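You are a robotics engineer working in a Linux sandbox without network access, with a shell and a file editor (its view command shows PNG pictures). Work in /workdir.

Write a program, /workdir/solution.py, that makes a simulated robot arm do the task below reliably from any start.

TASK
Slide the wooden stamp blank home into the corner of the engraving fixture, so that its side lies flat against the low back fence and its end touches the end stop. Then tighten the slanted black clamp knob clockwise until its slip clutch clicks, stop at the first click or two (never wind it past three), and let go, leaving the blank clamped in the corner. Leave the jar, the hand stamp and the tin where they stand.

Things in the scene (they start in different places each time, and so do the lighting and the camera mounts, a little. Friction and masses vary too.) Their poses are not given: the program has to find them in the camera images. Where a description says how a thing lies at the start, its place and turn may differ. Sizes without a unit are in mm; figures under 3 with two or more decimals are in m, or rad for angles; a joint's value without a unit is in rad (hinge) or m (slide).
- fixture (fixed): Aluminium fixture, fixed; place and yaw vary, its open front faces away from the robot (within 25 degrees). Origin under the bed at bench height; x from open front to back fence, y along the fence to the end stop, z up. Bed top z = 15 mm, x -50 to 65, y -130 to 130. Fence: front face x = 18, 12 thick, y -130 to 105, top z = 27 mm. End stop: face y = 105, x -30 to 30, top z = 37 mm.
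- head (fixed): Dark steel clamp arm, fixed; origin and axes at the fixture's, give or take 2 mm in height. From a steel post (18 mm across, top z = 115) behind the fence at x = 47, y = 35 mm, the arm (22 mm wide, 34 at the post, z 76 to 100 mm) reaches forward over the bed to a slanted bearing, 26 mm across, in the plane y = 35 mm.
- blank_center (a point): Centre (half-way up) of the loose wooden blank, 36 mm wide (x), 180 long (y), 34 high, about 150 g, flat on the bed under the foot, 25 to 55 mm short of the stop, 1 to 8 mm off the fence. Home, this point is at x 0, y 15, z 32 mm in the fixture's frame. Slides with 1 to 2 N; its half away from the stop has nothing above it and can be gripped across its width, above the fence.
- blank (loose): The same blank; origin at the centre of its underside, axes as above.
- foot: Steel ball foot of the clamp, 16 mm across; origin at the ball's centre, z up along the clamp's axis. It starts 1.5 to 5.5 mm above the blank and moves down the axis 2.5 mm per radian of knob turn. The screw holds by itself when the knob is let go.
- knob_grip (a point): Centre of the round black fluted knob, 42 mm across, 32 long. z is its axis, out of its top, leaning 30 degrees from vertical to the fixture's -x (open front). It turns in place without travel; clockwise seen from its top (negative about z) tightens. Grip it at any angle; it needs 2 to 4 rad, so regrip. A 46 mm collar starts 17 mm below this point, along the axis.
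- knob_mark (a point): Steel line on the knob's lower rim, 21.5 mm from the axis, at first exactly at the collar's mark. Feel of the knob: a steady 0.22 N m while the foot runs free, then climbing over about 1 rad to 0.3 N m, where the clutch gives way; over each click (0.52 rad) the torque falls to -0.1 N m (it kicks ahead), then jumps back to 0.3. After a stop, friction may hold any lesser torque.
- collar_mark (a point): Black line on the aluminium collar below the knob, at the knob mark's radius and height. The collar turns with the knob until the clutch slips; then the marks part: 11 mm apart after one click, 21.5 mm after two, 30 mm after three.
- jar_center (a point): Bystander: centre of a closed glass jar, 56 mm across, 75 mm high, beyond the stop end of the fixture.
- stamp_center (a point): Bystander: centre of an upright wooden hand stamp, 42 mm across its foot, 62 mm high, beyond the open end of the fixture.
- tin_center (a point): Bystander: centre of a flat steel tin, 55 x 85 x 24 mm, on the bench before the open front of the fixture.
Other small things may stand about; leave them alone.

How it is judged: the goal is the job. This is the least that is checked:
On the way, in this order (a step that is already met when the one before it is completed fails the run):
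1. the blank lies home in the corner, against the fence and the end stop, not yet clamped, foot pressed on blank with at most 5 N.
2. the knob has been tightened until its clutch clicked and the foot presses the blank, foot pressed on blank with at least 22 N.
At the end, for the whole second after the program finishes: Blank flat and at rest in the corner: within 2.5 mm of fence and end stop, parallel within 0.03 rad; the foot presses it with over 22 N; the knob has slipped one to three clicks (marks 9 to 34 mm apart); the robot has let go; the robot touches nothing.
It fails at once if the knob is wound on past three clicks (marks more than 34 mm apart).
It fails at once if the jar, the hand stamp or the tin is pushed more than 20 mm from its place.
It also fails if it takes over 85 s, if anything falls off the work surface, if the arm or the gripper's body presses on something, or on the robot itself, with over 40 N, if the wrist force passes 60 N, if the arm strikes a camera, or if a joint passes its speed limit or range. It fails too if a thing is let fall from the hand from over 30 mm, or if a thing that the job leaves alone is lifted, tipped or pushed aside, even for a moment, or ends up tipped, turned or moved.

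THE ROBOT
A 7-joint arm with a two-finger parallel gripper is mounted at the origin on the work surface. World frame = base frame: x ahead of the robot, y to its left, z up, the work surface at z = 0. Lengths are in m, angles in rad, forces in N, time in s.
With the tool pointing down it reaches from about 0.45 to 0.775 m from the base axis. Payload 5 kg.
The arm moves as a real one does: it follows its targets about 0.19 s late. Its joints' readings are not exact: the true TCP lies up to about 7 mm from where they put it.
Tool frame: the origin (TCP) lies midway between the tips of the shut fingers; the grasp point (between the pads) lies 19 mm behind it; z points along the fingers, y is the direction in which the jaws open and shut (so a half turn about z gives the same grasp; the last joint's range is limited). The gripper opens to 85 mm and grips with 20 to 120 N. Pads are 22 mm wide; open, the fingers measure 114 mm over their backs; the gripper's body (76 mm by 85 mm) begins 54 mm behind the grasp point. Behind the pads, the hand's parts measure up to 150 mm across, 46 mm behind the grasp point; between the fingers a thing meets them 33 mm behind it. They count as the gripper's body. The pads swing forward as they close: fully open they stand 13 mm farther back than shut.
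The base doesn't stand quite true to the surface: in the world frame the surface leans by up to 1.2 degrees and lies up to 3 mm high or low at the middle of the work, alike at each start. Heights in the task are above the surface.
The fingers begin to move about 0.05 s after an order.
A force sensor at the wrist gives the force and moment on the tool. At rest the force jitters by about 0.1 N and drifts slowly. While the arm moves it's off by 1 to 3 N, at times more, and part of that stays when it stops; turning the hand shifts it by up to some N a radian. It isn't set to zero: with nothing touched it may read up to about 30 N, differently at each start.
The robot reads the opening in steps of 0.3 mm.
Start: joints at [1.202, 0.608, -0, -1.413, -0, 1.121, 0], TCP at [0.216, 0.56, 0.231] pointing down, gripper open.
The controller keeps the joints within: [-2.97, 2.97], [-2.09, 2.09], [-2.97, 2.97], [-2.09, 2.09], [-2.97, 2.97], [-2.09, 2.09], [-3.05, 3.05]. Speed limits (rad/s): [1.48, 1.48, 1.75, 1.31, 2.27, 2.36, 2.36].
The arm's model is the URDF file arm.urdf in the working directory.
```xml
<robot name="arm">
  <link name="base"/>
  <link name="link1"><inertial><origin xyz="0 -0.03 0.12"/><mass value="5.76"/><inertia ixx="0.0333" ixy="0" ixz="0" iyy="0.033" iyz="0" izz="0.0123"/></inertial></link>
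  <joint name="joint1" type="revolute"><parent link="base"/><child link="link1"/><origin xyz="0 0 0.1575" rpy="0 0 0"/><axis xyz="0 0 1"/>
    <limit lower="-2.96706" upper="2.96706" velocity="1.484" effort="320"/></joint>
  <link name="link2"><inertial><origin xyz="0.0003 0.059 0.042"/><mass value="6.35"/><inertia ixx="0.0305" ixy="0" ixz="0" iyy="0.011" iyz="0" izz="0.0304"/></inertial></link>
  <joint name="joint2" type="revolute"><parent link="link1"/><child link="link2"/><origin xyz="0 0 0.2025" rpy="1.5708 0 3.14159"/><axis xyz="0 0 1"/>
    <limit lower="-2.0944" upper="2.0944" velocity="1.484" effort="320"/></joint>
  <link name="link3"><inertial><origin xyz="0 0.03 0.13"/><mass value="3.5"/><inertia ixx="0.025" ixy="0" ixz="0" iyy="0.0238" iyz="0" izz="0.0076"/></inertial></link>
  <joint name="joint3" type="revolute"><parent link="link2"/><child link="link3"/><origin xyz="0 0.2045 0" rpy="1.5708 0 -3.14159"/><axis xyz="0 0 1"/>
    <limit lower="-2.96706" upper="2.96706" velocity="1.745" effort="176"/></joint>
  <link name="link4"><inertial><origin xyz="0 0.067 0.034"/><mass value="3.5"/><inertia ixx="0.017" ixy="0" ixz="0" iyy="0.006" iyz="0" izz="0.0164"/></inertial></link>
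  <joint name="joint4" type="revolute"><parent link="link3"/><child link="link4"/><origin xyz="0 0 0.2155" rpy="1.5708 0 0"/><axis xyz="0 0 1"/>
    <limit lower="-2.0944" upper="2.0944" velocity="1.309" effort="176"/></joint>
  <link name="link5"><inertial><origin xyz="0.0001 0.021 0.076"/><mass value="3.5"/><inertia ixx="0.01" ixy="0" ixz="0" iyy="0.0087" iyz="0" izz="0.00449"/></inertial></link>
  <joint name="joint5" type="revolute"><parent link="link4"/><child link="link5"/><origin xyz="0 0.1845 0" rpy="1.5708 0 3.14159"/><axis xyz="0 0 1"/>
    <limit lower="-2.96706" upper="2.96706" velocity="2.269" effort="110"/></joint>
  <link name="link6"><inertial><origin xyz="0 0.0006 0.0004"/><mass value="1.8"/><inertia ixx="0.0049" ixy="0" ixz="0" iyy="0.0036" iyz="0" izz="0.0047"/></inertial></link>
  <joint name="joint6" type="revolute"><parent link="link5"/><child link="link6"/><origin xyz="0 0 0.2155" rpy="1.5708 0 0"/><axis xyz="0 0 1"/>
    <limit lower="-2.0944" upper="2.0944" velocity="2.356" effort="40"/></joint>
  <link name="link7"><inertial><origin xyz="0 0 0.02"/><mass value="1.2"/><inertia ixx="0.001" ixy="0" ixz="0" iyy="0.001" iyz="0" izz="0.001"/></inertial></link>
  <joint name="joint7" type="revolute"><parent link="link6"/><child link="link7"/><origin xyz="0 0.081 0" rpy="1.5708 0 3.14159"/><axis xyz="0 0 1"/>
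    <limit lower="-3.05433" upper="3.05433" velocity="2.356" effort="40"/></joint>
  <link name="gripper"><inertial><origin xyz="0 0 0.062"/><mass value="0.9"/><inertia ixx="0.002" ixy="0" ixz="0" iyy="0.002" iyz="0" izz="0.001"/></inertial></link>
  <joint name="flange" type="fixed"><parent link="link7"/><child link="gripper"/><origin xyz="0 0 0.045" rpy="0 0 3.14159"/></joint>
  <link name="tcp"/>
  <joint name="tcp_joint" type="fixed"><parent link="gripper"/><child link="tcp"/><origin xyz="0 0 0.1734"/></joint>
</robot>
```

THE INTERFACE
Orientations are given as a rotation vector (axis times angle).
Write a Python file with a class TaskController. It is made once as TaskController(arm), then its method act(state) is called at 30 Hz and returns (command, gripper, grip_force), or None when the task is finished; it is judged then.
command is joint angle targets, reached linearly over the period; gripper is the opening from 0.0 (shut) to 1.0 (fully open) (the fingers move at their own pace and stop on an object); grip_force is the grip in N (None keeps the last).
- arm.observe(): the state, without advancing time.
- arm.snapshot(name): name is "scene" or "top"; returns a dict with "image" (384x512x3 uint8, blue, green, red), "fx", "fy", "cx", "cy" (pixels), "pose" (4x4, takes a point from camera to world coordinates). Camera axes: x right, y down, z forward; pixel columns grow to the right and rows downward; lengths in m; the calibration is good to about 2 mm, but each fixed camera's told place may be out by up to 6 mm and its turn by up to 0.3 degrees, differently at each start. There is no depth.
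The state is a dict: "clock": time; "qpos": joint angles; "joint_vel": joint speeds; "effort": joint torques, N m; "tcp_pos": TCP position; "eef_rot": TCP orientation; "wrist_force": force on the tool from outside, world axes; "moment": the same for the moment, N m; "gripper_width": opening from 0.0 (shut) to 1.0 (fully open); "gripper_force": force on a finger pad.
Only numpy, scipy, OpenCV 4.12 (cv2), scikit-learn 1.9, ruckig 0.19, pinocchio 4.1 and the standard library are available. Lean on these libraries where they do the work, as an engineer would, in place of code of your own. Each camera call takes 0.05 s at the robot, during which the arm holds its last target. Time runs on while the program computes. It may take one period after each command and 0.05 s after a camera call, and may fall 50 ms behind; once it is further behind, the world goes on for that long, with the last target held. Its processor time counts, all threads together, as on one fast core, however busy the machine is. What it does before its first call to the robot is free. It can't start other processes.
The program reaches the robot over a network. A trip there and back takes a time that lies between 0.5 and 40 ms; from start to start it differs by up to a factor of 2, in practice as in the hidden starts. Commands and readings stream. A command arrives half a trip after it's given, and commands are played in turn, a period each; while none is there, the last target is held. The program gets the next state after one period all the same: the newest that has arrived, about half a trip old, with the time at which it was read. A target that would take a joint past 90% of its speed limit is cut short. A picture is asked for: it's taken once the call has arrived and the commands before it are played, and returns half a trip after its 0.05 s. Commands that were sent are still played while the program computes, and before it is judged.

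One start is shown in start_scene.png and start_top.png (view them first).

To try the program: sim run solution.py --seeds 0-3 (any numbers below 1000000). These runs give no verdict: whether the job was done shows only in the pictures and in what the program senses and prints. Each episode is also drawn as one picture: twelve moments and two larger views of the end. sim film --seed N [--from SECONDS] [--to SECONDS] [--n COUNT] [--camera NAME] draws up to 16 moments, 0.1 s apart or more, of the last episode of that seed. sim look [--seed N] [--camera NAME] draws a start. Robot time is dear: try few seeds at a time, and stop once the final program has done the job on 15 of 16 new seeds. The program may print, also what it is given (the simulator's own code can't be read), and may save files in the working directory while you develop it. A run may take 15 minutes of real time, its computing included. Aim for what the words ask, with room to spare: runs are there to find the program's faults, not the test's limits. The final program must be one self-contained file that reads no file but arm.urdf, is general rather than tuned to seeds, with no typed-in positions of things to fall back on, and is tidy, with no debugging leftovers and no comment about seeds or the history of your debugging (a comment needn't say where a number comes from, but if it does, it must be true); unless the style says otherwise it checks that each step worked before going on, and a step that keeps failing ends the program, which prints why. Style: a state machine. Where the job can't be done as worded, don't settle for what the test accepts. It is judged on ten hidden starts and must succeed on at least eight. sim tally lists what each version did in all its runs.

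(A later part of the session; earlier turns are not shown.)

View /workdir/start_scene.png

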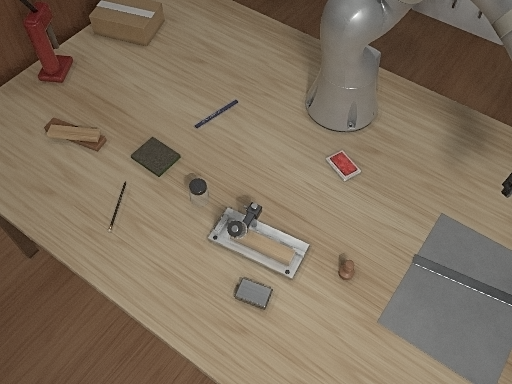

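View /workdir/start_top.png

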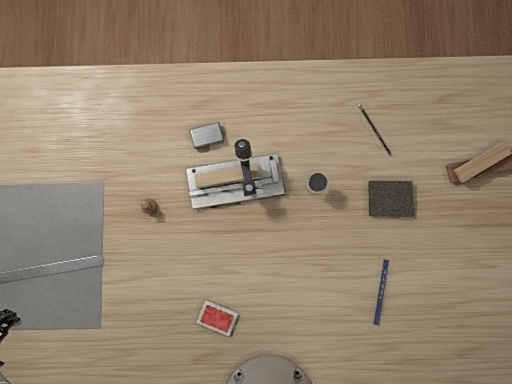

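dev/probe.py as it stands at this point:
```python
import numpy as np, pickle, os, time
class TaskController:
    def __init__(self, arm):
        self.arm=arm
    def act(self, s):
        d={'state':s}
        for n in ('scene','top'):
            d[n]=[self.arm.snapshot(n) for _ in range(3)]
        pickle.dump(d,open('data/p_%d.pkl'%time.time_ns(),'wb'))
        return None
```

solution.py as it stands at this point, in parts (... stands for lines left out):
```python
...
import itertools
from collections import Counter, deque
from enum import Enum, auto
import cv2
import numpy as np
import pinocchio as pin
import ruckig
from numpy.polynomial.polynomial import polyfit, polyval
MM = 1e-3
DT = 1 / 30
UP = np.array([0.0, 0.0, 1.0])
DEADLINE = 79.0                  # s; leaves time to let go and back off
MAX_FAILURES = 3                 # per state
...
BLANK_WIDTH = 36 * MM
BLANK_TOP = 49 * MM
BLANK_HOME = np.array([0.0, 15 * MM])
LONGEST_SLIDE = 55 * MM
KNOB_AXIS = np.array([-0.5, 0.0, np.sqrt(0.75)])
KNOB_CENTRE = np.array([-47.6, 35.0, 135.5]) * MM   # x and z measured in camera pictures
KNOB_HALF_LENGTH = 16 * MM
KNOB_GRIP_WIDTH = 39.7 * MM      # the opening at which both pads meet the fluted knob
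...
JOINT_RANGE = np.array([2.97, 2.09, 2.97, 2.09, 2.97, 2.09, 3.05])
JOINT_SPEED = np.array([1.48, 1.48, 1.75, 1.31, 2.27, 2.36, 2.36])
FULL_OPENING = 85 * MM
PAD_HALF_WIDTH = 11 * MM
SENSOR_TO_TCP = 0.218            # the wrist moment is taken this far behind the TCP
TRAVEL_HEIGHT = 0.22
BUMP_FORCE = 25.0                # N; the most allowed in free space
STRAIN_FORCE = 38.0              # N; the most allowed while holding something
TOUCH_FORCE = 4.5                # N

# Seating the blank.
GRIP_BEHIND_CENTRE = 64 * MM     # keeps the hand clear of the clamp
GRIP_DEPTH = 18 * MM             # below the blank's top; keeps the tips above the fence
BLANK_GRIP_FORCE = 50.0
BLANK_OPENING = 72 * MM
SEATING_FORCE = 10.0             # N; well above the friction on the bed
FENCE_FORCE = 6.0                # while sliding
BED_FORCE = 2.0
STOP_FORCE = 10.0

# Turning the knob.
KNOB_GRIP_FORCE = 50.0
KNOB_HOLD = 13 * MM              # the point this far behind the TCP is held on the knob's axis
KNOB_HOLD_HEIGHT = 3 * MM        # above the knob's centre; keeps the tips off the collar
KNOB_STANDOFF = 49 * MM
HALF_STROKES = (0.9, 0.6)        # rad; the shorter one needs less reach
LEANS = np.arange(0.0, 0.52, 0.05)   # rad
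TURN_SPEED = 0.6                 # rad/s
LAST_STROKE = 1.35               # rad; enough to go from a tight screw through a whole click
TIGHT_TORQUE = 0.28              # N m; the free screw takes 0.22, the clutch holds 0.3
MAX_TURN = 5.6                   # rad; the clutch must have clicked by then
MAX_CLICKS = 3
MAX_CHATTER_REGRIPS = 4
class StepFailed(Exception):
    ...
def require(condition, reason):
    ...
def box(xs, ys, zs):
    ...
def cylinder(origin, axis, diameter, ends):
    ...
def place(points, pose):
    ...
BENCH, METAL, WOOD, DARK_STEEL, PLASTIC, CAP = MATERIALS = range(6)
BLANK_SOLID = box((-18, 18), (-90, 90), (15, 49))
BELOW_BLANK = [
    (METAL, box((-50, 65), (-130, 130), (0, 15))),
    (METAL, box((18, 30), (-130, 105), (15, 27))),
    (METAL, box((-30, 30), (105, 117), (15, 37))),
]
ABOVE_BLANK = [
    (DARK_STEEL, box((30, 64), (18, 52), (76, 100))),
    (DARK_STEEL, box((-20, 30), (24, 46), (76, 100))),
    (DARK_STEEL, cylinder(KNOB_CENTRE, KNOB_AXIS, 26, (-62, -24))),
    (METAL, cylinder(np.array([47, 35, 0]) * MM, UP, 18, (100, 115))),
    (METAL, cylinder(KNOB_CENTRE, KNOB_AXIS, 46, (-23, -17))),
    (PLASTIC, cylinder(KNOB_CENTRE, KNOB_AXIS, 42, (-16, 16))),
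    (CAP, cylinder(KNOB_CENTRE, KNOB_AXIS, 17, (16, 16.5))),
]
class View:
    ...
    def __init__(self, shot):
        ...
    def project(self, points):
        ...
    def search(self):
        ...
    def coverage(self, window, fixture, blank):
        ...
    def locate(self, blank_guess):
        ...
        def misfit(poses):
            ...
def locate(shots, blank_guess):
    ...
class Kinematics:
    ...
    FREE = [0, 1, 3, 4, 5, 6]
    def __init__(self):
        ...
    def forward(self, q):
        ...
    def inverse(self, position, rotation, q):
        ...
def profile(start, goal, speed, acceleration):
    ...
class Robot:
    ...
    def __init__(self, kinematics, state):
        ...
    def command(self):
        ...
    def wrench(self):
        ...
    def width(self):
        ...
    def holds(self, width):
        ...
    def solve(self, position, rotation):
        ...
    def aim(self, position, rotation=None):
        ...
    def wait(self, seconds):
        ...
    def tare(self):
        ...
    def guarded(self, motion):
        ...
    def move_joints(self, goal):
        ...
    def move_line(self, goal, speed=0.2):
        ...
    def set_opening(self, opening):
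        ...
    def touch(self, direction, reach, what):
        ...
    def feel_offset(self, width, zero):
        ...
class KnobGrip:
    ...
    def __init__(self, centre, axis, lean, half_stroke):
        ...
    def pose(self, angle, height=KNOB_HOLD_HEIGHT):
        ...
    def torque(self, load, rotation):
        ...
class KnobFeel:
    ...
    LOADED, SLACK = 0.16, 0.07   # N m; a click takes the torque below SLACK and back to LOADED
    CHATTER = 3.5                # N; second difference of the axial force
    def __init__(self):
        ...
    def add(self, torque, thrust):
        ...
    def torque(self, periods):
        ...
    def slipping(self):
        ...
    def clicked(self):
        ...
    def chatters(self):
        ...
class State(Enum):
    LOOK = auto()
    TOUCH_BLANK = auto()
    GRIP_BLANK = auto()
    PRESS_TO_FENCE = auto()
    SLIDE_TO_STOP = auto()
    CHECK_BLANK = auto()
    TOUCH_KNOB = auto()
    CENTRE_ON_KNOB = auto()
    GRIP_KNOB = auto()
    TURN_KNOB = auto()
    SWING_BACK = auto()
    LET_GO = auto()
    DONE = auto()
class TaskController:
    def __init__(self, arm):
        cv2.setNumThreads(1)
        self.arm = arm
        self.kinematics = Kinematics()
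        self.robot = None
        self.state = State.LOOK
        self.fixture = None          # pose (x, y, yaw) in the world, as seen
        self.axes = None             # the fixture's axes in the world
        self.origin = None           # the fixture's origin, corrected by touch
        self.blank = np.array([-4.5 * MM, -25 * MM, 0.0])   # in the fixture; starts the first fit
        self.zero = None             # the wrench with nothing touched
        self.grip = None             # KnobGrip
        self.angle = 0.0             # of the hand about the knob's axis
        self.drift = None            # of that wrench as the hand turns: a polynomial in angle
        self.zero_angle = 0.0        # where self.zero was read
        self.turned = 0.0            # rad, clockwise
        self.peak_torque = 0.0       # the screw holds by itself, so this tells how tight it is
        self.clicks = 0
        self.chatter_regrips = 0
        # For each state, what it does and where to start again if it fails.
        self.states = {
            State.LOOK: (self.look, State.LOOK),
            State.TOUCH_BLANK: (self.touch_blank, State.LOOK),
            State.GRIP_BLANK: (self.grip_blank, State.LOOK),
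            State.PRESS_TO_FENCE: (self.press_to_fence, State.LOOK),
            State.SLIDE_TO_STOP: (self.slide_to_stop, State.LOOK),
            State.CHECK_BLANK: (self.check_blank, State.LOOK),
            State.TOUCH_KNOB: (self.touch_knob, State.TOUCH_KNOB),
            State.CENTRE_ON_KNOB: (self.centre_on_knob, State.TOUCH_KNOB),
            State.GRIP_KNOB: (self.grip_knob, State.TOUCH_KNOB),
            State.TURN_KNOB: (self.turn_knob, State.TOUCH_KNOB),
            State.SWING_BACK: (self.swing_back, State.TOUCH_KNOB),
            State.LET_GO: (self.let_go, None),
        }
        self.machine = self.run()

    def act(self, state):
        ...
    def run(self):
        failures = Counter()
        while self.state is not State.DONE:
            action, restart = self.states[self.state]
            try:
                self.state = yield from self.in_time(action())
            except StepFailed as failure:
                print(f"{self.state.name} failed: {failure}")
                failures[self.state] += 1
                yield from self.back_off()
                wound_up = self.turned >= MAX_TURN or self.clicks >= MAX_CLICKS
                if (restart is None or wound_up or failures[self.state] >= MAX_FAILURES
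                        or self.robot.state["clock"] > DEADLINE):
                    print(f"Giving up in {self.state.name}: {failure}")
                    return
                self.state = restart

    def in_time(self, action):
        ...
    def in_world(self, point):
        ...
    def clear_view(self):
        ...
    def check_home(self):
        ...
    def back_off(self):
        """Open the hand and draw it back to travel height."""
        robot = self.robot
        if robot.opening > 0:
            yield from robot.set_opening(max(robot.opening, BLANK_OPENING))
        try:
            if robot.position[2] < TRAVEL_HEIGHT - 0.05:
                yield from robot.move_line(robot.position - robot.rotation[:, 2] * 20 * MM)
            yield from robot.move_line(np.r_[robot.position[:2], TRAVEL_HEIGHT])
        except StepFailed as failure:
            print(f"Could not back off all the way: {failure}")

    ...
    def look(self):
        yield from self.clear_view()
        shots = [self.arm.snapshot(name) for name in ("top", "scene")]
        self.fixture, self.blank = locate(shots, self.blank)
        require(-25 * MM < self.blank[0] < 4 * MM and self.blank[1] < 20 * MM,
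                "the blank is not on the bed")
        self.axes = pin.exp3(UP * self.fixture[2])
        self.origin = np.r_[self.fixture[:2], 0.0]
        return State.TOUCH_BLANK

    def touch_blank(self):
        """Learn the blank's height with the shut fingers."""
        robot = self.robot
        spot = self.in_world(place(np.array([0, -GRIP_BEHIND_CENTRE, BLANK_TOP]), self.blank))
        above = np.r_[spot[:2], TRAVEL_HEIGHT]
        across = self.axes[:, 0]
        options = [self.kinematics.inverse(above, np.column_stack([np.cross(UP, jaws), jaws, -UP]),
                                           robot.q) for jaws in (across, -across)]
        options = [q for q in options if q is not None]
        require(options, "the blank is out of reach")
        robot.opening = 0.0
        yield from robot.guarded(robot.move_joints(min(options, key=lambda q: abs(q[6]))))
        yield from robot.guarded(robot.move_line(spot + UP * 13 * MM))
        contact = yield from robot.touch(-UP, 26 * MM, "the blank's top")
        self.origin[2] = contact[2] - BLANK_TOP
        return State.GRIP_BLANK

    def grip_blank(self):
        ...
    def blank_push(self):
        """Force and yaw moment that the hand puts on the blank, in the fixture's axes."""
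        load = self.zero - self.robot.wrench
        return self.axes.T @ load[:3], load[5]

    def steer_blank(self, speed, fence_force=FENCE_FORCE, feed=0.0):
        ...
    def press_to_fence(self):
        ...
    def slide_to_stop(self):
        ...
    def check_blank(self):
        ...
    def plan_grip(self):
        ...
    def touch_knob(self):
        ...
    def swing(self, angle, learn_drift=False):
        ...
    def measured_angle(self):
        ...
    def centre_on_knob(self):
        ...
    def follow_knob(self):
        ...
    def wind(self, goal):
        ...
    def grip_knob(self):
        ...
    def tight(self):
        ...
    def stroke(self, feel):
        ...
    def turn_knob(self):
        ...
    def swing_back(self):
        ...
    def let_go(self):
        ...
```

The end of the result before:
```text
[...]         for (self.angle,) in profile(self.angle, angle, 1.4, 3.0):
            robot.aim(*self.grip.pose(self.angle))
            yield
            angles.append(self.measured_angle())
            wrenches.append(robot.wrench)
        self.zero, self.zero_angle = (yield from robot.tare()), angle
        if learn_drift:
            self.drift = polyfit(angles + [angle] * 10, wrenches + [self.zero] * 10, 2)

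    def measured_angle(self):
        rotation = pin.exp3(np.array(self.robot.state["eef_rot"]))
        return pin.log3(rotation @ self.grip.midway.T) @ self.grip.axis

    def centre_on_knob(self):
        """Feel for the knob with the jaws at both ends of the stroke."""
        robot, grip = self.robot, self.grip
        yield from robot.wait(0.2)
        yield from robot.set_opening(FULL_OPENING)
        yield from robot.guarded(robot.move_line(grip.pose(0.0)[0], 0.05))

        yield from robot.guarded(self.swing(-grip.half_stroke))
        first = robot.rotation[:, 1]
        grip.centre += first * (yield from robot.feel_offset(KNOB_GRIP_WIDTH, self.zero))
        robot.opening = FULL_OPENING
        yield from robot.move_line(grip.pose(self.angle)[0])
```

```bash
cd /workdir; python3 - <<'E'
s=open('solution.py').read()
def rep(a,b,n=1):
    global s
    assert s.count(a)==n,(a,s.count(a))
    s=s.replace(a,b)
rep('''                return
            yield

    def touch''','''                return
            yield
        raise StepFailed("the fingers do not open")

    def touch''')
rep('''        if robot.opening > 0:
            yield from robot.set_opening(max(robot.opening, BLANK_OPENING))
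        try:
''','''        try:
            if robot.opening > 0:
                yield from robot.set_opening(max(robot.opening, BLANK_OPENING))
''')
rep('''        self.fixture = None          # pose (x, y, yaw) in the world, as seen
''','')
rep('self.fixture','fixture',3)
rep('''        self.grip = None             # KnobGrip
        self.angle = 0.0             # of the hand about the knob's axis
        self.drift = None            # of that wrench as the hand turns: a polynomial in angle
        self.zero_angle = 0.0        # where self.zero was read
''','''        self.drift = None            # of that wrench as the hand turns: a polynomial in angle
        self.zero_angle = 0.0        # where self.zero was read
        self.grip = None             # KnobGrip
        self.angle = 0.0             # of the hand about the knob's axis
''')
rep('LEANS = np.arange(0.0, 0.52, 0.05)   # rad','LEANS = np.linspace(0, 0.5, 11)  # rad')
rep("# in the fixture; starts the first fit","# in the fixture; where fitting starts")
open('solution.py','w').write(s)
E
python3 -m pyflakes solution.py 2>/dev/null; sed -n '720,$p' solution.py; sim run solution.py --seeds 100-107
```

```text
        yield from robot.move_line(grip.pose(self.angle)[0])

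        yield from robot.guarded(self.swing(grip.half_stroke, learn_drift=True))
        offset = yield from robot.feel_offset(KNOB_GRIP_WIDTH, self.zero)
        unknown = np.cross(grip.axis, first)
        grip.centre += unknown * offset / (unknown @ robot.rotation[:, 1])
        yield from robot.move_line(grip.pose(self.angle)[0])
        yield from robot.wait(0.2)
        return State.GRIP_KNOB

    def follow_knob(self):
        """Give way to the knob's forces for one period; return its torque and axial force."""
        robot, grip = self.robot, self.grip
        drift = polyval(self.measured_angle(), self.drift) - polyval(self.zero_angle, self.drift)
        load = robot.wrench - self.zero - drift
        require(np.linalg.norm(load[:3]) < STRAIN_FORCE, "the hand strains against the knob")
        grip.centre += 0.13 * MM * load[:3] * DT
        robot.aim(*grip.pose(self.angle))
        return grip.torque(load, pin.exp3(np.array(robot.state["eef_rot"]))), load[:3] @ grip.axis

    def wind(self, goal):
        """Turn the gripped knob towards goal; yields its torque and axial force each period."""
        for (angle,) in profile(self.angle, goal, TURN_SPEED, 4.0):
            self.turned += self.angle - angle
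            self.angle = angle
            yield self.follow_knob()

    def grip_knob(self):
        robot = self.robot
        robot.grip_force = KNOB_GRIP_FORCE
        for _ in range(round(1.1 / DT)):
            robot.opening = max(robot.opening - 35 * MM * DT, KNOB_GRIP_WIDTH - 12 * MM)
            self.follow_knob()
            yield
        require(robot.holds(KNOB_GRIP_WIDTH), "the knob is not in the grip")
        return State.TURN_KNOB

    @property
    def tight(self):
        return self.peak_torque > TIGHT_TORQUE

    def stroke(self, feel):
        """Turn clockwise until a click or a reason to regrip; return the angle to rest at."""
        end = -self.grip.half_stroke
        for torque, thrust in self.wind(end):
            require(self.robot.holds(KNOB_GRIP_WIDTH), "the knob slipped from the grip")
            require(torque < 0.9, "the knob is jammed")
            feel.add(torque, thrust)
            was_tight = self.tight
            self.peak_torque = max(self.peak_torque, feel.torque(7))
            if feel.clicked:
                return self.measured_angle() - 0.05
            if self.tight and not was_tight and self.angle - end < LAST_STROKE:
                return self.angle
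            # A chattering grip shakes the clutch loose before the screw is tight.
            too_early = feel.chatters and not (self.tight or feel.slipping)
            if too_early and self.chatter_regrips < MAX_CHATTER_REGRIPS:
                print("The grip chatters; taking a new one.")
                self.chatter_regrips += 1
                return self.measured_angle() + 0.05
            yield
        return self.angle

    def turn_knob(self):
        feel = KnobFeel()
        rest = yield from self.stroke(feel)
        for _ in self.wind(rest):
            yield
        for _ in range(round(0.25 / DT)):
            self.follow_knob()
            yield
        if feel.slipping:
            self.clicks += 1
            print(f"Click {self.clicks} after {self.turned:.2f} rad, at {self.peak_torque:.2f} N m.")
        if feel.clicked and self.tight:
            return State.LET_GO
        require(self.clicks < MAX_CLICKS, "the clutch slips before the screw is tight")
        require(self.turned < MAX_TURN, "the clutch does not click")
        return State.SWING_BACK

    def swing_back(self):
        """Go to the start of the next stroke, never to the same spot on the knob."""
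        start = self.grip.half_stroke
        if self.angle > start - 0.25:
            start = self.angle - 0.11
        yield from self.robot.set_opening(KNOB_GRIP_WIDTH + 14 * MM)
        yield from self.robot.guarded(self.swing(start))
        return State.GRIP_KNOB

    def let_go(self):
        robot = self.robot
        yield from robot.set_opening(FULL_OPENING)
        yield from robot.guarded(self.swing(0.0))
        yield from robot.guarded(robot.move_line(self.grip.pose(0.0, KNOB_STANDOFF)[0]))
        yield from robot.guarded(robot.move_line(np.r_[robot.position[:2], TRAVEL_HEIGHT]))
        report = "but there is no time left to look at it"
        if robot.state["clock"] < DEADLINE:
            report = yield from self.check_home()
        print(f"Done: the blank is clamped, {report}.")
        return State.DONE
seed 100: ran (61.36 s, 0.56 s of it while the program computed)
  peaks (forces smoothed over 0.04 s; joint_speed as a share of its limit): {'wrist_N': 17.57, 'joint_speed': 0.69}
  printed:
    The blank is home: -0.4 mm off the fence, -0.2 mm off the stop, -0.013 rad askew.
    Click 1 after 3.44 rad, at 0.41 N m.
    Done: the blank is clamped, -0.1 mm off the fence, -0.1 mm off the stop, -0.016 rad askew.
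seed 101: ran (62.13 s, 0.36 s of it while the program computed)
  peaks (forces smoothed over 0.04 s; joint_speed as a share of its limit): {'wrist_N': 19.21, 'joint_speed': 0.69}
  printed:
    The blank is home: -0.6 mm off the fence, -0.2 mm off the stop, -0.003 rad askew.
    Click 1 after 3.50 rad, at 0.37 N m.
    Done: the blank is clamped, -0.8 mm off the fence, -0.1 mm off the stop, -0.000 rad askew.
seed 102: ran (61.98 s, 0.31 s of it while the program computed)
  peaks (forces smoothed over 0.04 s; joint_speed as a share of its limit): {'wrist_N': 21.04, 'joint_speed': 0.7}
  printed:
    The blank is home: -0.0 mm off the fence, -0.6 mm off the stop, -0.002 rad askew.
    Click 1 after 3.60 rad, at 0.42 N m.
    Done: the blank is clamped, -0.2 mm off the fence, -0.6 mm off the stop, -0.003 rad askew.
seed 103: ran (45.08 s, 1.04 s of it while the program computed)
  peaks (forces smoothed over 0.04 s; joint_speed as a share of its limit): {'wrist_N': 22.46, 'joint_speed': 0.69}
  printed:
    PRESS_TO_FENCE failed: a pose is out of reach
    Could not back off all the way: a pose is out of reach
    PRESS_TO_FENCE failed: a pose is out of reach
    Could not back off all the way: a pose is out of reach
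    PRESS_TO_FENCE failed: a pose is out of reach
    Could not back off all the way: a pose is out of reach
    Giving up in PRESS_TO_FENCE: a pose is out of reach
seed 104: ran (59.78 s, 0.57 s of it while the program computed)
  peaks (forces smoothed over 0.04 s; joint_speed as a share of its limit): {'wrist_N': 18.5, 'joint_speed': 0.69}
  printed:
    The blank is home: 0.2 mm off the fence, -1.2 mm off the stop, -0.008 rad askew.
    Click 1 after 3.36 rad, at 0.39 N m.
    Done: the blank is clamped, 0.0 mm off the fence, -1.3 mm off the stop, -0.003 rad askew.
seed 105: ran (60.9 s, 0.43 s of it while the program computed)
  peaks (forces smoothed over 0.04 s; joint_speed as a share of its limit): {'wrist_N': 17.3, 'joint_speed': 0.69}
  printed:
    The blank is home: -0.5 mm off the fence, -2.2 mm off the stop, -0.003 rad askew.
    Click 1 after 3.48 rad, at 0.38 N m.
    Done: the blank is clamped, -1.1 mm off the fence, -2.3 mm off the stop, -0.012 rad askew.
seed 106: ran (58.48 s, 0.57 s of it while the program computed)
  peaks (forces smoothed over 0.04 s; joint_speed as a share of its limit): {'wrist_N': 17.3, 'joint_speed': 0.7}
  printed:
    The blank is home: -2.4 mm off the fence, -0.4 mm off the stop, -0.013 rad askew.
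    Click 1 after 2.68 rad, at 0.36 N m.
    Done: the blank is clamped, -1.6 mm off the fence, -0.2 mm off the stop, -0.012 rad askew.
seed 107: ran (58.13 s, 0.42 s of it while the program computed)
  peaks (forces smoothed over 0.04 s; joint_speed as a share of its limit): {'wrist_N': 19.41, 'joint_speed': 0.69}
  printed:
    The blank is home: -1.2 mm off the fence, -0.9 mm off the stop, -0.003 rad askew.
    Click 1 after 2.79 rad, at 0.37 N m.
    Done: the blank is clamped, -1.3 mm off the fence, -0.5 mm off the stop, 0.001 rad askew.
seed 100 drawn, picture: /workdir/pics/film_49_100.png
seed 101 drawn, picture: /workdir/pics/film_49_101.png
seed 102 drawn, picture: /workdir/pics/film_49_102.png
seed 103 drawn, picture: /workdir/pics/film_49_103.png
seed 104 drawn, picture: /workdir/pics/film_49_104.png
seed 105 drawn, picture: /workdir/pics/film_49_105.png
seed 106 drawn, picture: /workdir/pics/film_49_106.png
seed 107 drawn, picture: /workdir/pics/film_49_107.png
8 run
```

View /workdir/pics/film_49_103.png

```bash
cd /workdir; mkdir -p data/old; mv data/p_* data/old/; sim run dev/probe.py --seeds 103 | head -1; python3 - <<'E'
from solution import *
import pickle,glob
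d=pickle.load(open(glob.glob('data/p_*')[0],'rb')); c=TaskController(None)
f,b=locate([d['top'][0],d['scene'][0]],c.blank); print(f,b)
c.axes=pin.exp3(UP*f[2]); c.origin=np.r_[f[:2],0]; j=c.axes[:,0]
for y in (b[1]-.064,-.049):
  for x in (b[0],0,.008):
    p=c.in_world(np.array([x,y,.031])); print(np.hypot(*p[:2]).round(4),c.kinematics.inverse(p,np.column_stack([np.cross(UP,j),j,-UP]),d['state']['qpos']))
E
```

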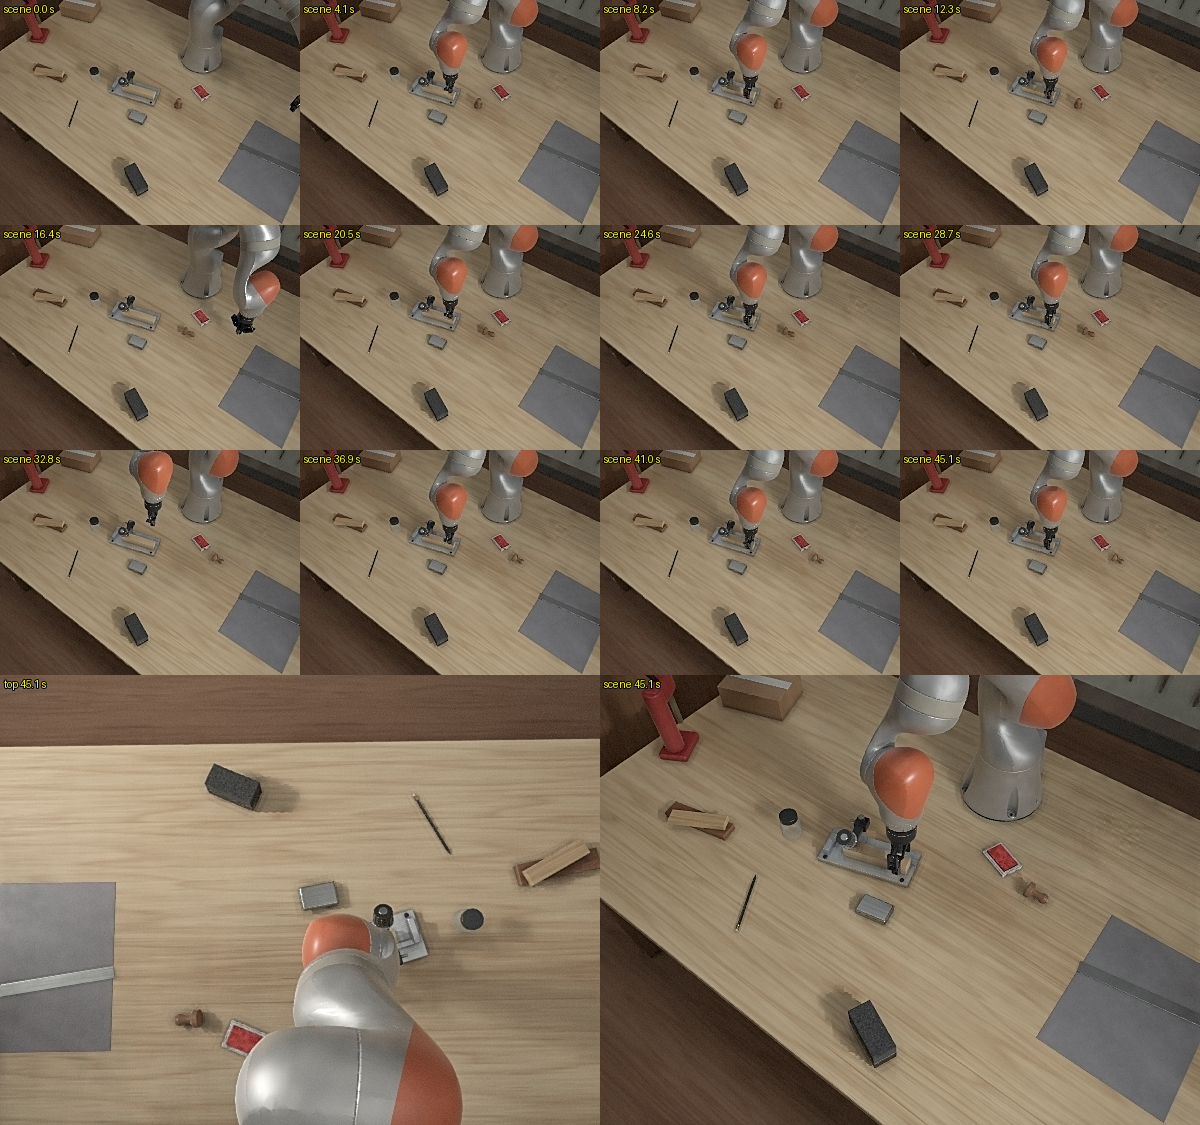

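```text
seed 103: ran (1.61 s)
[ 0.43713974 -0.15317181  3.42621695] [-0.00357682 -0.0283208  -0.00868168]
0.4195 [-1.52105952e-01  6.49295960e-01  3.53611870e-07 -2.06558735e+00
 -1.30633461e-05  4.26706685e-01  1.13407685e+00]
0.4163 [-1.55740641e-01  6.45683180e-01  3.53611870e-07 -2.07476279e+00
 -1.33031547e-05  4.21144032e-01  1.13044240e+00]
0.409 None
0.4396 [-2.41526661e-01  6.72282652e-01  3.53611870e-07 -2.00811098e+00
 -1.16861003e-05  4.61196370e-01  1.04465481e+00]
0.4365 [-2.45642194e-01  6.68680989e-01  3.53611870e-07 -2.01702136e+00
 -1.18867478e-05  4.55887647e-01  1.04053947e+00]
0.4296 [-2.55060900e-01  6.60742201e-01  3.53611870e-07 -2.03678192e+00
 -1.23478057e-05  4.44065882e-01  1.03112121e+00]
```

```bash
cd /workdir; python3 - <<'E'
s=open('solution.py').read()
def rep(a,b,n=1):
    global s
    assert s.count(a)==n,(a,s.count(a))
    s=s.replace(a,b)
def between(a,b,new):
    global s
    i=s.index(a); j=s.index(b,i); s=s[:i]+new+s[j:]
rep('BLANK_GRIP_FORCE = 50.0\n','PITCHES = np.linspace(0, 0.2, 5)  # rad; of the hand towards the clamp\nBLANK_GRIP_FORCE = 50.0\n')
rep('''                yield from self.back_off()
''','''                clear = yield from self.back_off()
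''')
rep('''                if (restart is None or wound_up or failures[self.state] >= MAX_FAILURES
                        or self.robot.state["clock"] > DEADLINE):''','''                if (restart is None or not clear or wound_up or self.robot.state["clock"] > DEADLINE
                        or failures[self.state] >= MAX_FAILURES):''')
rep('draw it back to travel height."""','draw it back to travel height; return whether that worked."""')
rep('''            print(f"Could not back off all the way: {failure}")
''','''            print(f"Could not back off: {failure}")
            return False
        return True
''')
between('    def touch_blank','        contact = yield from robot.touch(-UP','''    def blank_grip_rotation(self, spot):
        """Jaws across the blank; near the base the hand pitches to give the elbow room."""
        across, along = self.axes[:, 0], self.axes[:, 1]
        jaws = -across * np.sign(across @ spot)   # of the two equal grips, one suits joint 7
        upright = np.column_stack([np.cross(UP, jaws), jaws, -UP])
        # The elbow is most folded beyond the fence's expected place, just above the blank.
        tightest = spot + across * (12 * MM - self.blank[0]) + UP * 10 * MM
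        slide = along * (BLANK_HOME[1] - self.blank[1])
        for pitch in PITCHES:
            rotation = pin.exp3(-across * pitch) @ upright
            solutions = [self.kinematics.inverse(point, rotation, self.robot.q)
                         for point in (tightest, tightest + slide)]
            if all(solutions_q is not None for solutions_q in solutions):
                return rotation
        raise StepFailed("the blank is out of reach")

    def touch_blank(self):
        """Learn the blank's height with the shut fingers."""
        robot = self.robot
        spot = self.in_world(place(np.array([0, -GRIP_BEHIND_CENTRE, BLANK_TOP]), self.blank))
        above = robot.solve(np.r_[spot[:2], TRAVEL_HEIGHT], self.blank_grip_rotation(spot))
        robot.opening = 0.0
        yield from robot.guarded(robot.move_joints(above))
        yield from robot.guarded(robot.move_line(spot + UP * 13 * MM))
''')
rep('solutions_q','q',2)
rep("        jaws = -across * np.sign(across @ spot)   # of the two equal grips, one suits joint 7\n        upright = np.column_stack([np.cross(UP, jaws), jaws, -UP])\n",
    "        upright = np.column_stack([along, across, -UP])\n")
rep('''        return self.axes.T @ load[:3], load[5]
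''','''        moment = load[3:] + np.cross(-self.robot.rotation[:, 2] * SENSOR_TO_TCP, load[:3])
        return self.axes.T @ load[:3], moment[2]
''')
open('solution.py','w').write(s)
E
cat > dev/reach2.py <<'E'
import sys,types; sys.path.insert(0,'.')
from solution import *
c=TaskController(None); K=c.kinematics; rng=np.random.default_rng(0); q0=np.array([1.202,.608,0,-1.413,0,1.121,0]); c.robot=types.SimpleNamespace(q=q0); n=Counter(); q7=[]
while sum(n.values())<1500:
    c.axes=pin.exp3(UP*(np.pi+rng.uniform(-.44,.44))); c.origin=np.array([rng.uniform(.41,.67),rng.uniform(-.25,.25),0]); c.blank=np.array([rng.uniform(-.008,-.001),rng.uniform(-.04,-.01),0])
    if np.linalg.norm(c.in_world(np.r_[c.blank[:2],0]))<.445: continue
    spot=c.in_world(place(np.array([0,-GRIP_BEHIND_CENTRE,BLANK_TOP]),c.blank))
    try:
        R=c.blank_grip_rotation(spot); q=K.inverse(np.r_[spot[:2],.22],R,q0); q7.append(q[6]); n[round(float(np.arcsin(-R[:,2]@c.axes[:,1])),2)]+=1
    except StepFailed: n['none']+=1
print(n,min(q7),max(q7))
E
python3 dev/reach2.py
```

```text
Counter({0.0: 1364, 'none': 122, 0.1: 7, 0.05: 6, 0.15: 1}) 0.8015744652637529 2.533444551396488
```

```bash
cd /workdir; sed -i "s/except StepFailed: n\['none'\]+=1/except StepFailed:\n        n['none']+=1\n        if n['none']<12: print(c.origin.round(3),c.axes[:,0].round(2),np.hypot(*spot[:2]).round(3))/" dev/reach2.py; python3 dev/reach2.py
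```

```text
[0.442 0.085 0.   ] [-0.92  0.4   0.  ] 0.507
[ 0.505 -0.211  0.   ] [-0.91  0.42  0.  ] 0.562
[0.595 0.108 0.   ] [-0.91  0.42  0.  ] 0.661
[0.474 0.037 0.   ] [-0.93  0.37  0.  ] 0.517
[ 0.561 -0.154  0.   ] [-0.91  0.41  0.  ] 0.607
[0.46  0.223 0.   ] [-0.92  0.39  0.  ] 0.577
[ 0.549 -0.167  0.   ] [-0.93  0.36  0.  ] 0.593
[0.598 0.088 0.   ] [-0.91  0.42  0.  ] 0.656
[ 0.583 -0.14   0.   ] [-0.91  0.4   0.  ] 0.623
[ 0.509 -0.087  0.   ] [-0.93  0.37  0.  ] 0.543
[0.583 0.134 0.   ] [-0.91  0.42  0.  ] 0.654
Counter({0.0: 1364, 'none': 122, 0.1: 7, 0.05: 6, 0.15: 1}) 0.8015744652637529 2.533444551396488
```

```bash
cd /workdir; python3 - <<'E'
s=open('solution.py').read()
def between(a,b,new):
    global s
    i=s.index(a); j=s.index(b,i); s=s[:i]+new+s[j:]
between('    def blank_grip_rotation','        robot.opening = 0.0','''    def joints_above_blank(self, spot):
        """Jaws across the blank; near the base the hand pitches to give the elbow room."""
        across, along = self.axes[:, 0], self.axes[:, 1]
        upright = np.column_stack([along, across, -UP])
        facing = np.array([np.arctan2(spot[1], spot[0]), 0.7, 0, -1.5, 0, 0.9, np.pi / 2])
        # The elbow is most folded just above the blank, should the fence be nearer than it looks.
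        tightest = spot + across * (12 * MM - self.blank[0]) + UP * 10 * MM
        slide = along * (BLANK_HOME[1] - self.blank[1])
        points = [np.r_[spot[:2], TRAVEL_HEIGHT], tightest, tightest + slide]
        for pitch in PITCHES:
            rotation = pin.exp3(-across * pitch) @ upright
            solutions = [self.kinematics.inverse(point, rotation, facing) for point in points]
            if all(q is not None for q in solutions):
                return solutions[0]
        raise StepFailed("the blank is out of reach")

    def touch_blank(self):
        """Learn the blank's height with the shut fingers."""
        robot = self.robot
        spot = self.in_world(place(np.array([0, -GRIP_BEHIND_CENTRE, BLANK_TOP]), self.blank))
        above = self.joints_above_blank(spot)
''')
open('solution.py','w').write(s)
r=open('dev/reach2.py').read().replace("R=c.blank_grip_rotation(spot); q=K.inverse(np.r_[spot[:2],.22],R,q0);","q=c.joints_above_blank(spot); R=K.forward(q)[1];"); open('dev/reach2.py','w').write(r)
E
python3 dev/reach2.py; sim run solution.py --seeds 103; (cat solution.py; echo "PITCHES=[0.2]") > dev/f.py; sim run dev/f.py --seeds 20
```

```text
Counter({0.0: 1486, 0.1: 7, 0.05: 6, 0.15: 1}) 0.8015744535153977 2.6085374109420183
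seed 103: ran (58.9 s, 0.62 s of it while the program computed)
  peaks (forces smoothed over 0.04 s; joint_speed as a share of its limit): {'wrist_N': 20.5, 'joint_speed': 0.7}
  printed:
    The blank is home: -2.1 mm off the fence, -0.8 mm off the stop, 0.002 rad askew.
    Click 1 after 2.53 rad, at 0.35 N m.
    Done: the blank is clamped, -2.1 mm off the fence, -0.6 mm off the stop, 0.002 rad askew.
seed 103 drawn, picture: /workdir/pics/film_51_103.png
1 run
seed 20: ran (57.02 s, 0.31 s of it while the program computed)
  peaks (forces smoothed over 0.04 s; joint_speed as a share of its limit): {'wrist_N': 19.62, 'joint_speed': 0.7}
  printed:
    The blank is home: -1.2 mm off the fence, -1.7 mm off the stop, 0.000 rad askew.
    Click 1 after 2.50 rad, at 0.42 N m.
    Done: the blank is clamped, -1.2 mm off the fence, -1.7 mm off the stop, -0.000 rad askew.
seed 20 drawn, picture: /workdir/pics/film_52_20.png
1 run
```

```bash
cd /workdir; md5sum solution.py; sim run solution.py --seeds 200-207 | grep -v drawn
```

```text
b4b847bd32d3e2b32b9e072305067a12  solution.py
seed 200: ran (70.13 s, 0.56 s of it while the program computed)
  peaks (forces smoothed over 0.04 s; joint_speed as a share of its limit): {'wrist_N': 17.75, 'joint_speed': 0.69}
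  printed:
    The blank is home: -0.7 mm off the fence, -0.5 mm off the stop, -0.009 rad askew.
    The grip chatters; taking a new one.
    The grip chatters; taking a new one.
    The grip chatters; taking a new one.
    The grip chatters; taking a new one.
    Click 1 after 2.95 rad, at 0.41 N m.
    Done: the blank is clamped, -0.7 mm off the fence, -0.4 mm off the stop, -0.007 rad askew.
seed 201: ran (54.87 s, 0.3 s of it while the program computed)
  peaks (forces smoothed over 0.04 s; joint_speed as a share of its limit): {'wrist_N': 20.51, 'joint_speed': 0.69}
  printed:
    The blank is home: 0.2 mm off the fence, -1.2 mm off the stop, -0.008 rad askew.
    Click 1 after 2.58 rad, at 0.42 N m.
    Done: the blank is clamped, -0.1 mm off the fence, -1.1 mm off the stop, -0.006 rad askew.
seed 202: ran (57.78 s, 0.4 s of it while the program computed)
  peaks (forces smoothed over 0.04 s; joint_speed as a share of its limit): {'wrist_N': 20.97, 'joint_speed': 0.69}
  printed:
    The blank is home: -0.7 mm off the fence, 0.2 mm off the stop, 0.000 rad askew.
    Click 1 after 3.09 rad, at 0.41 N m.
    Done: the blank is clamped, -0.9 mm off the fence, 0.3 mm off the stop, -0.000 rad askew.
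seed 203: ran (63.66 s, 0.52 s of it while the program computed)
  peaks (forces smoothed over 0.04 s; joint_speed as a share of its limit): {'wrist_N': 17.88, 'joint_speed': 0.7}
  printed:
    The blank is home: -0.4 mm off the fence, -0.2 mm off the stop, 0.000 rad askew.
    The grip chatters; taking a new one.
    Click 1 after 3.19 rad, at 0.40 N m.
    Done: the blank is clamped, -0.7 mm off the fence, -0.2 mm off the stop, -0.002 rad askew.
seed 204: ran (56.02 s, 0.54 s of it while the program computed)
  peaks (forces smoothed over 0.04 s; joint_speed as a share of its limit): {'wrist_N': 19.06, 'joint_speed': 0.69}
  printed:
    The blank is home: 0.4 mm off the fence, -1.1 mm off the stop, -0.006 rad askew.
    Click 1 after 2.32 rad, at 0.40 N m.
    Done: the blank is clamped, -0.3 mm off the fence, -0.9 mm off the stop, -0.000 rad askew.
seed 205: ran (56.73 s, 0.59 s of it while the program computed)
  peaks (forces smoothed over 0.04 s; joint_speed as a share of its limit): {'wrist_N': 18.62, 'joint_speed': 0.7}
  printed:
    The blank is home: -0.4 mm off the fence, -0.4 mm off the stop, 0.001 rad askew.
    Click 1 after 2.97 rad, at 0.43 N m.
    Done: the blank is clamped, -0.7 mm off the fence, -0.4 mm off the stop, 0.001 rad askew.
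seed 206: ran (59.63 s, 0.43 s of it while the program computed)
  peaks (forces smoothed over 0.04 s; joint_speed as a share of its limit): {'wrist_N': 18.01, 'joint_speed': 0.69}
  printed:
    The blank is home: 0.1 mm off the fence, -1.0 mm off the stop, -0.015 rad askew.
    Click 1 after 3.44 rad, at 0.40 N m.
    Done: the blank is clamped, 0.1 mm off the fence, -1.0 mm off the stop, -0.016 rad askew.
seed 207: ran (59.11 s, 0.38 s of it while the program computed)
  peaks (forces smoothed over 0.04 s; joint_speed as a share of its limit): {'wrist_N': 18.55, 'joint_speed': 0.7}
  printed:
    The blank is home: -0.4 mm off the fence, 0.5 mm off the stop, -0.005 rad askew.
    Click 1 after 3.64 rad, at 0.44 N m.
    Done: the blank is clamped, -0.4 mm off the fence, 0.1 mm off the stop, 0.000 rad askew.
8 run
```

```bash
cd /workdir; sim run solution.py --seeds 208-215; sim tally | tail -8; md5sum solution.py
```

```text
seed 208: ran (62.5 s, 0.59 s of it while the program computed)
  peaks (forces smoothed over 0.04 s; joint_speed as a share of its limit): {'wrist_N': 18.4, 'joint_speed': 0.69}
  printed:
    The blank is home: 0.1 mm off the fence, -0.4 mm off the stop, 0.004 rad askew.
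    Click 1 after 3.38 rad, at 0.38 N m.
    Done: the blank is clamped, 0.0 mm off the fence, -0.6 mm off the stop, -0.001 rad askew.
seed 209: ran (61.73 s, 0.67 s of it while the program computed)
  peaks (forces smoothed over 0.04 s; joint_speed as a share of its limit): {'wrist_N': 17.81, 'joint_speed': 0.69}
  printed:
    The blank is home: -2.6 mm off the fence, -1.5 mm off the stop, -0.009 rad askew.
    Click 1 after 3.29 rad, at 0.38 N m.
    Done: the blank is clamped, -2.7 mm off the fence, -1.6 mm off the stop, -0.014 rad askew.
seed 210: ran (56.28 s, 0.48 s of it while the program computed)
  peaks (forces smoothed over 0.04 s; joint_speed as a share of its limit): {'wrist_N': 17.77, 'joint_speed': 0.69}
  printed:
    The blank is home: -0.8 mm off the fence, -1.7 mm off the stop, -0.004 rad askew.
    Click 1 after 2.77 rad, at 0.39 N m.
    Done: the blank is clamped, -1.0 mm off the fence, -1.9 mm off the stop, -0.010 rad askew.
seed 211: ran (65.23 s, 0.49 s of it while the program computed)
  peaks (forces smoothed over 0.04 s; joint_speed as a share of its limit): {'wrist_N': 17.98, 'joint_speed': 0.69}
  printed:
    The blank is home: -1.2 mm off the fence, -0.4 mm off the stop, -0.003 rad askew.
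    The grip chatters; taking a new one.
    Click 1 after 3.58 rad, at 0.38 N m.
    Done: the blank is clamped, -1.2 mm off the fence, -0.4 mm off the stop, -0.001 rad askew.
seed 212: ran (61.85 s, 0.58 s of it while the program computed)
  peaks (forces smoothed over 0.04 s; joint_speed as a share of its limit): {'wrist_N': 18.31, 'joint_speed': 0.69}
  printed:
    The blank is home: -2.3 mm off the fence, -0.3 mm off the stop, -0.003 rad askew.
    Click 1 after 3.70 rad, at 0.39 N m.
    Done: the blank is clamped, -2.4 mm off the fence, -0.4 mm off the stop, -0.001 rad askew.
seed 213: ran (62.49 s, 0.39 s of it while the program computed)
  peaks (forces smoothed over 0.04 s; joint_speed as a share of its limit): {'wrist_N': 17.23, 'joint_speed': 0.7}
  printed:
    The blank is home: -1.2 mm off the fence, -1.2 mm off the stop, -0.007 rad askew.
    Click 1 after 3.40 rad, at 0.38 N m.
    Done: the blank is clamped, -1.1 mm off the fence, -1.1 mm off the stop, -0.008 rad askew.
seed 214: ran (60.37 s, 0.57 s of it while the program computed)
  peaks (forces smoothed over 0.04 s; joint_speed as a share of its limit): {'wrist_N': 17.85, 'joint_speed': 0.7}
  printed:
    The blank is home: -2.1 mm off the fence, 0.2 mm off the stop, -0.003 rad askew.
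    Click 1 after 3.48 rad, at 0.36 N m.
    Done: the blank is clamped, -2.3 mm off the fence, 0.0 mm off the stop, -0.005 rad askew.
seed 215: ran (68.83 s, 0.66 s of it while the program computed)
  peaks (forces smoothed over 0.04 s; joint_speed as a share of its limit): {'wrist_N': 19.07, 'joint_speed': 0.7}
  printed:
    The blank is home: -1.6 mm off the fence, -0.2 mm off the stop, 0.007 rad askew.
    The grip chatters; taking a new one.
    The grip chatters; taking a new one.
    The grip chatters; taking a new one.
    Click 1 after 2.61 rad, at 0.32 N m.
    Done: the blank is clamped, -1.9 mm off the fence, -0.5 mm off the stop, 0.006 rad askew.
seed 208 drawn, picture: /workdir/pics/film_68_208.png
seed 209 drawn, picture: /workdir/pics/film_68_209.png
seed 210 drawn, picture: /workdir/pics/film_68_210.png
seed 211 drawn, picture: /workdir/pics/film_68_211.png
seed 212 drawn, picture: /workdir/pics/film_68_212.png
seed 213 drawn, picture: /workdir/pics/film_68_213.png
seed 214 drawn, picture: /workdir/pics/film_68_214.png
seed 215 drawn, picture: /workdir/pics/film_68_215.png
8 run
version 10, dev/b.py: 2 runs, on seeds 0,8; peak wrist force 18 N, highest fall 0 mm, largest shift of a thing to be left alone 0 mm
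version 11, dev/logged.py: 4 runs, on seeds 0,4,8-9; peak wrist force 19 N, highest fall 0 mm, largest shift of a thing to be left alone 0 mm
version 12, dev/logged.py: 6 runs, on seeds 20-25; peak wrist force 19 N, highest fall 0 mm, largest shift of a thing to be left alone 0 mm
version 13, dev/f.py: 1 runs, on seeds 20; peak wrist force 20 N, highest fall 0 mm, largest shift of a thing to be left alone 0 mm
version 14, dev/f.py: 1 runs, on seeds 0; peak wrist force 17 N, highest fall 0 mm, largest shift of a thing to be left alone 0 mm
version 15, solution.py: 8 runs, on seeds 100-107; peak wrist force 22 N, highest fall 0 mm, largest shift of a thing to be left alone 243 mm
version 16, solution.py as it stands: 17 runs, on seeds 103,200-215; peak wrist force 21 N, highest fall 0 mm, largest shift of a thing to be left alone 0 mm
version 17, dev/f.py: 1 runs, on seeds 20; peak wrist force 20 N, highest fall 0 mm, largest shift of a thing to be left alone 0 mm
b4b847bd32d3e2b32b9e072305067a12  solution.py
```

View /workdir/pics/film_68_215.png

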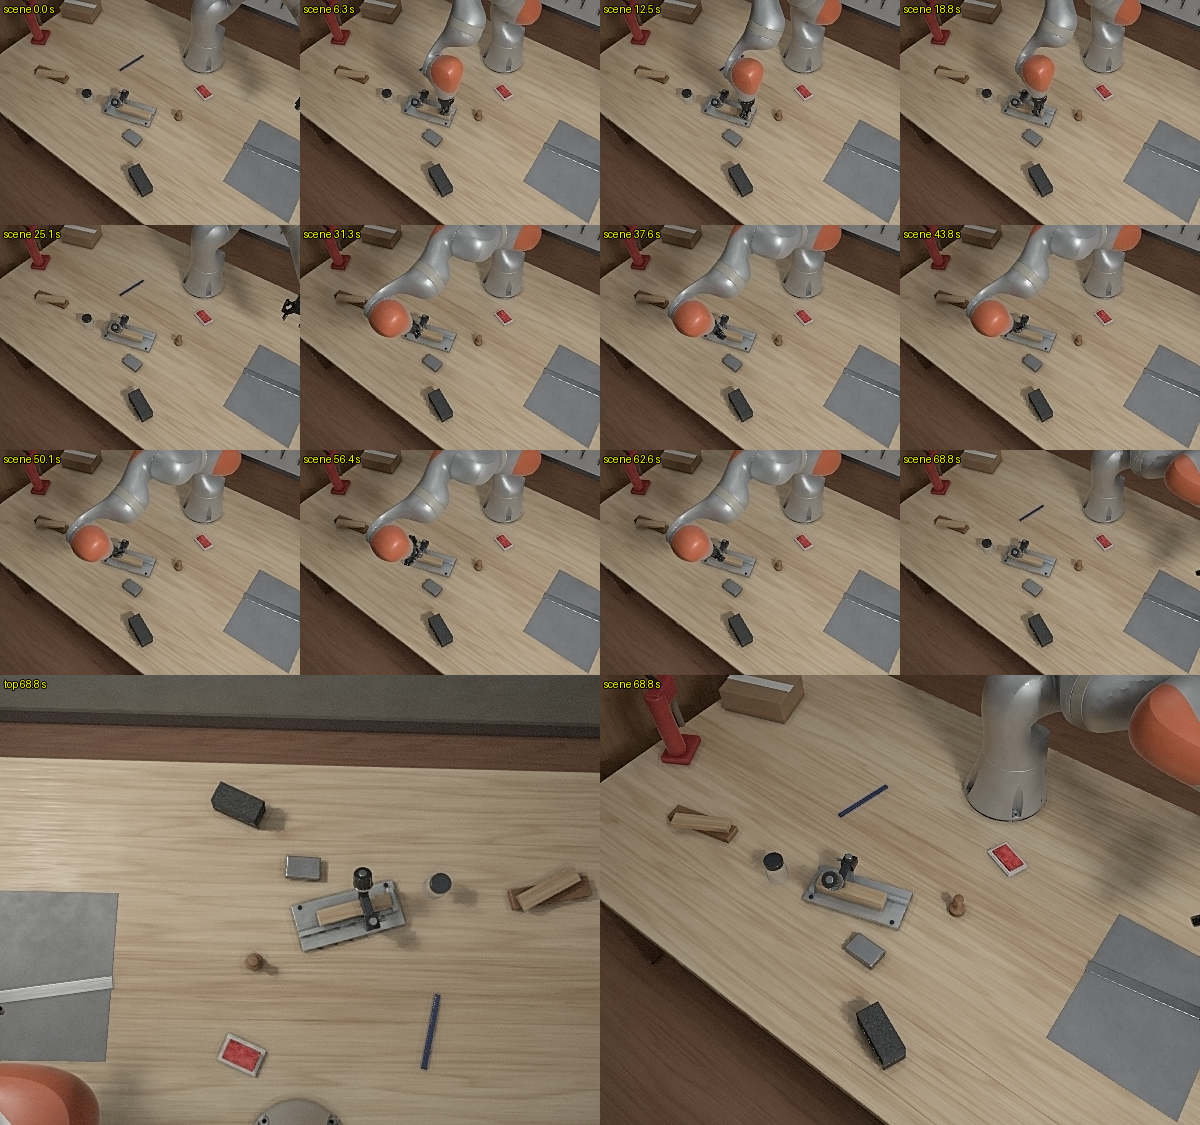

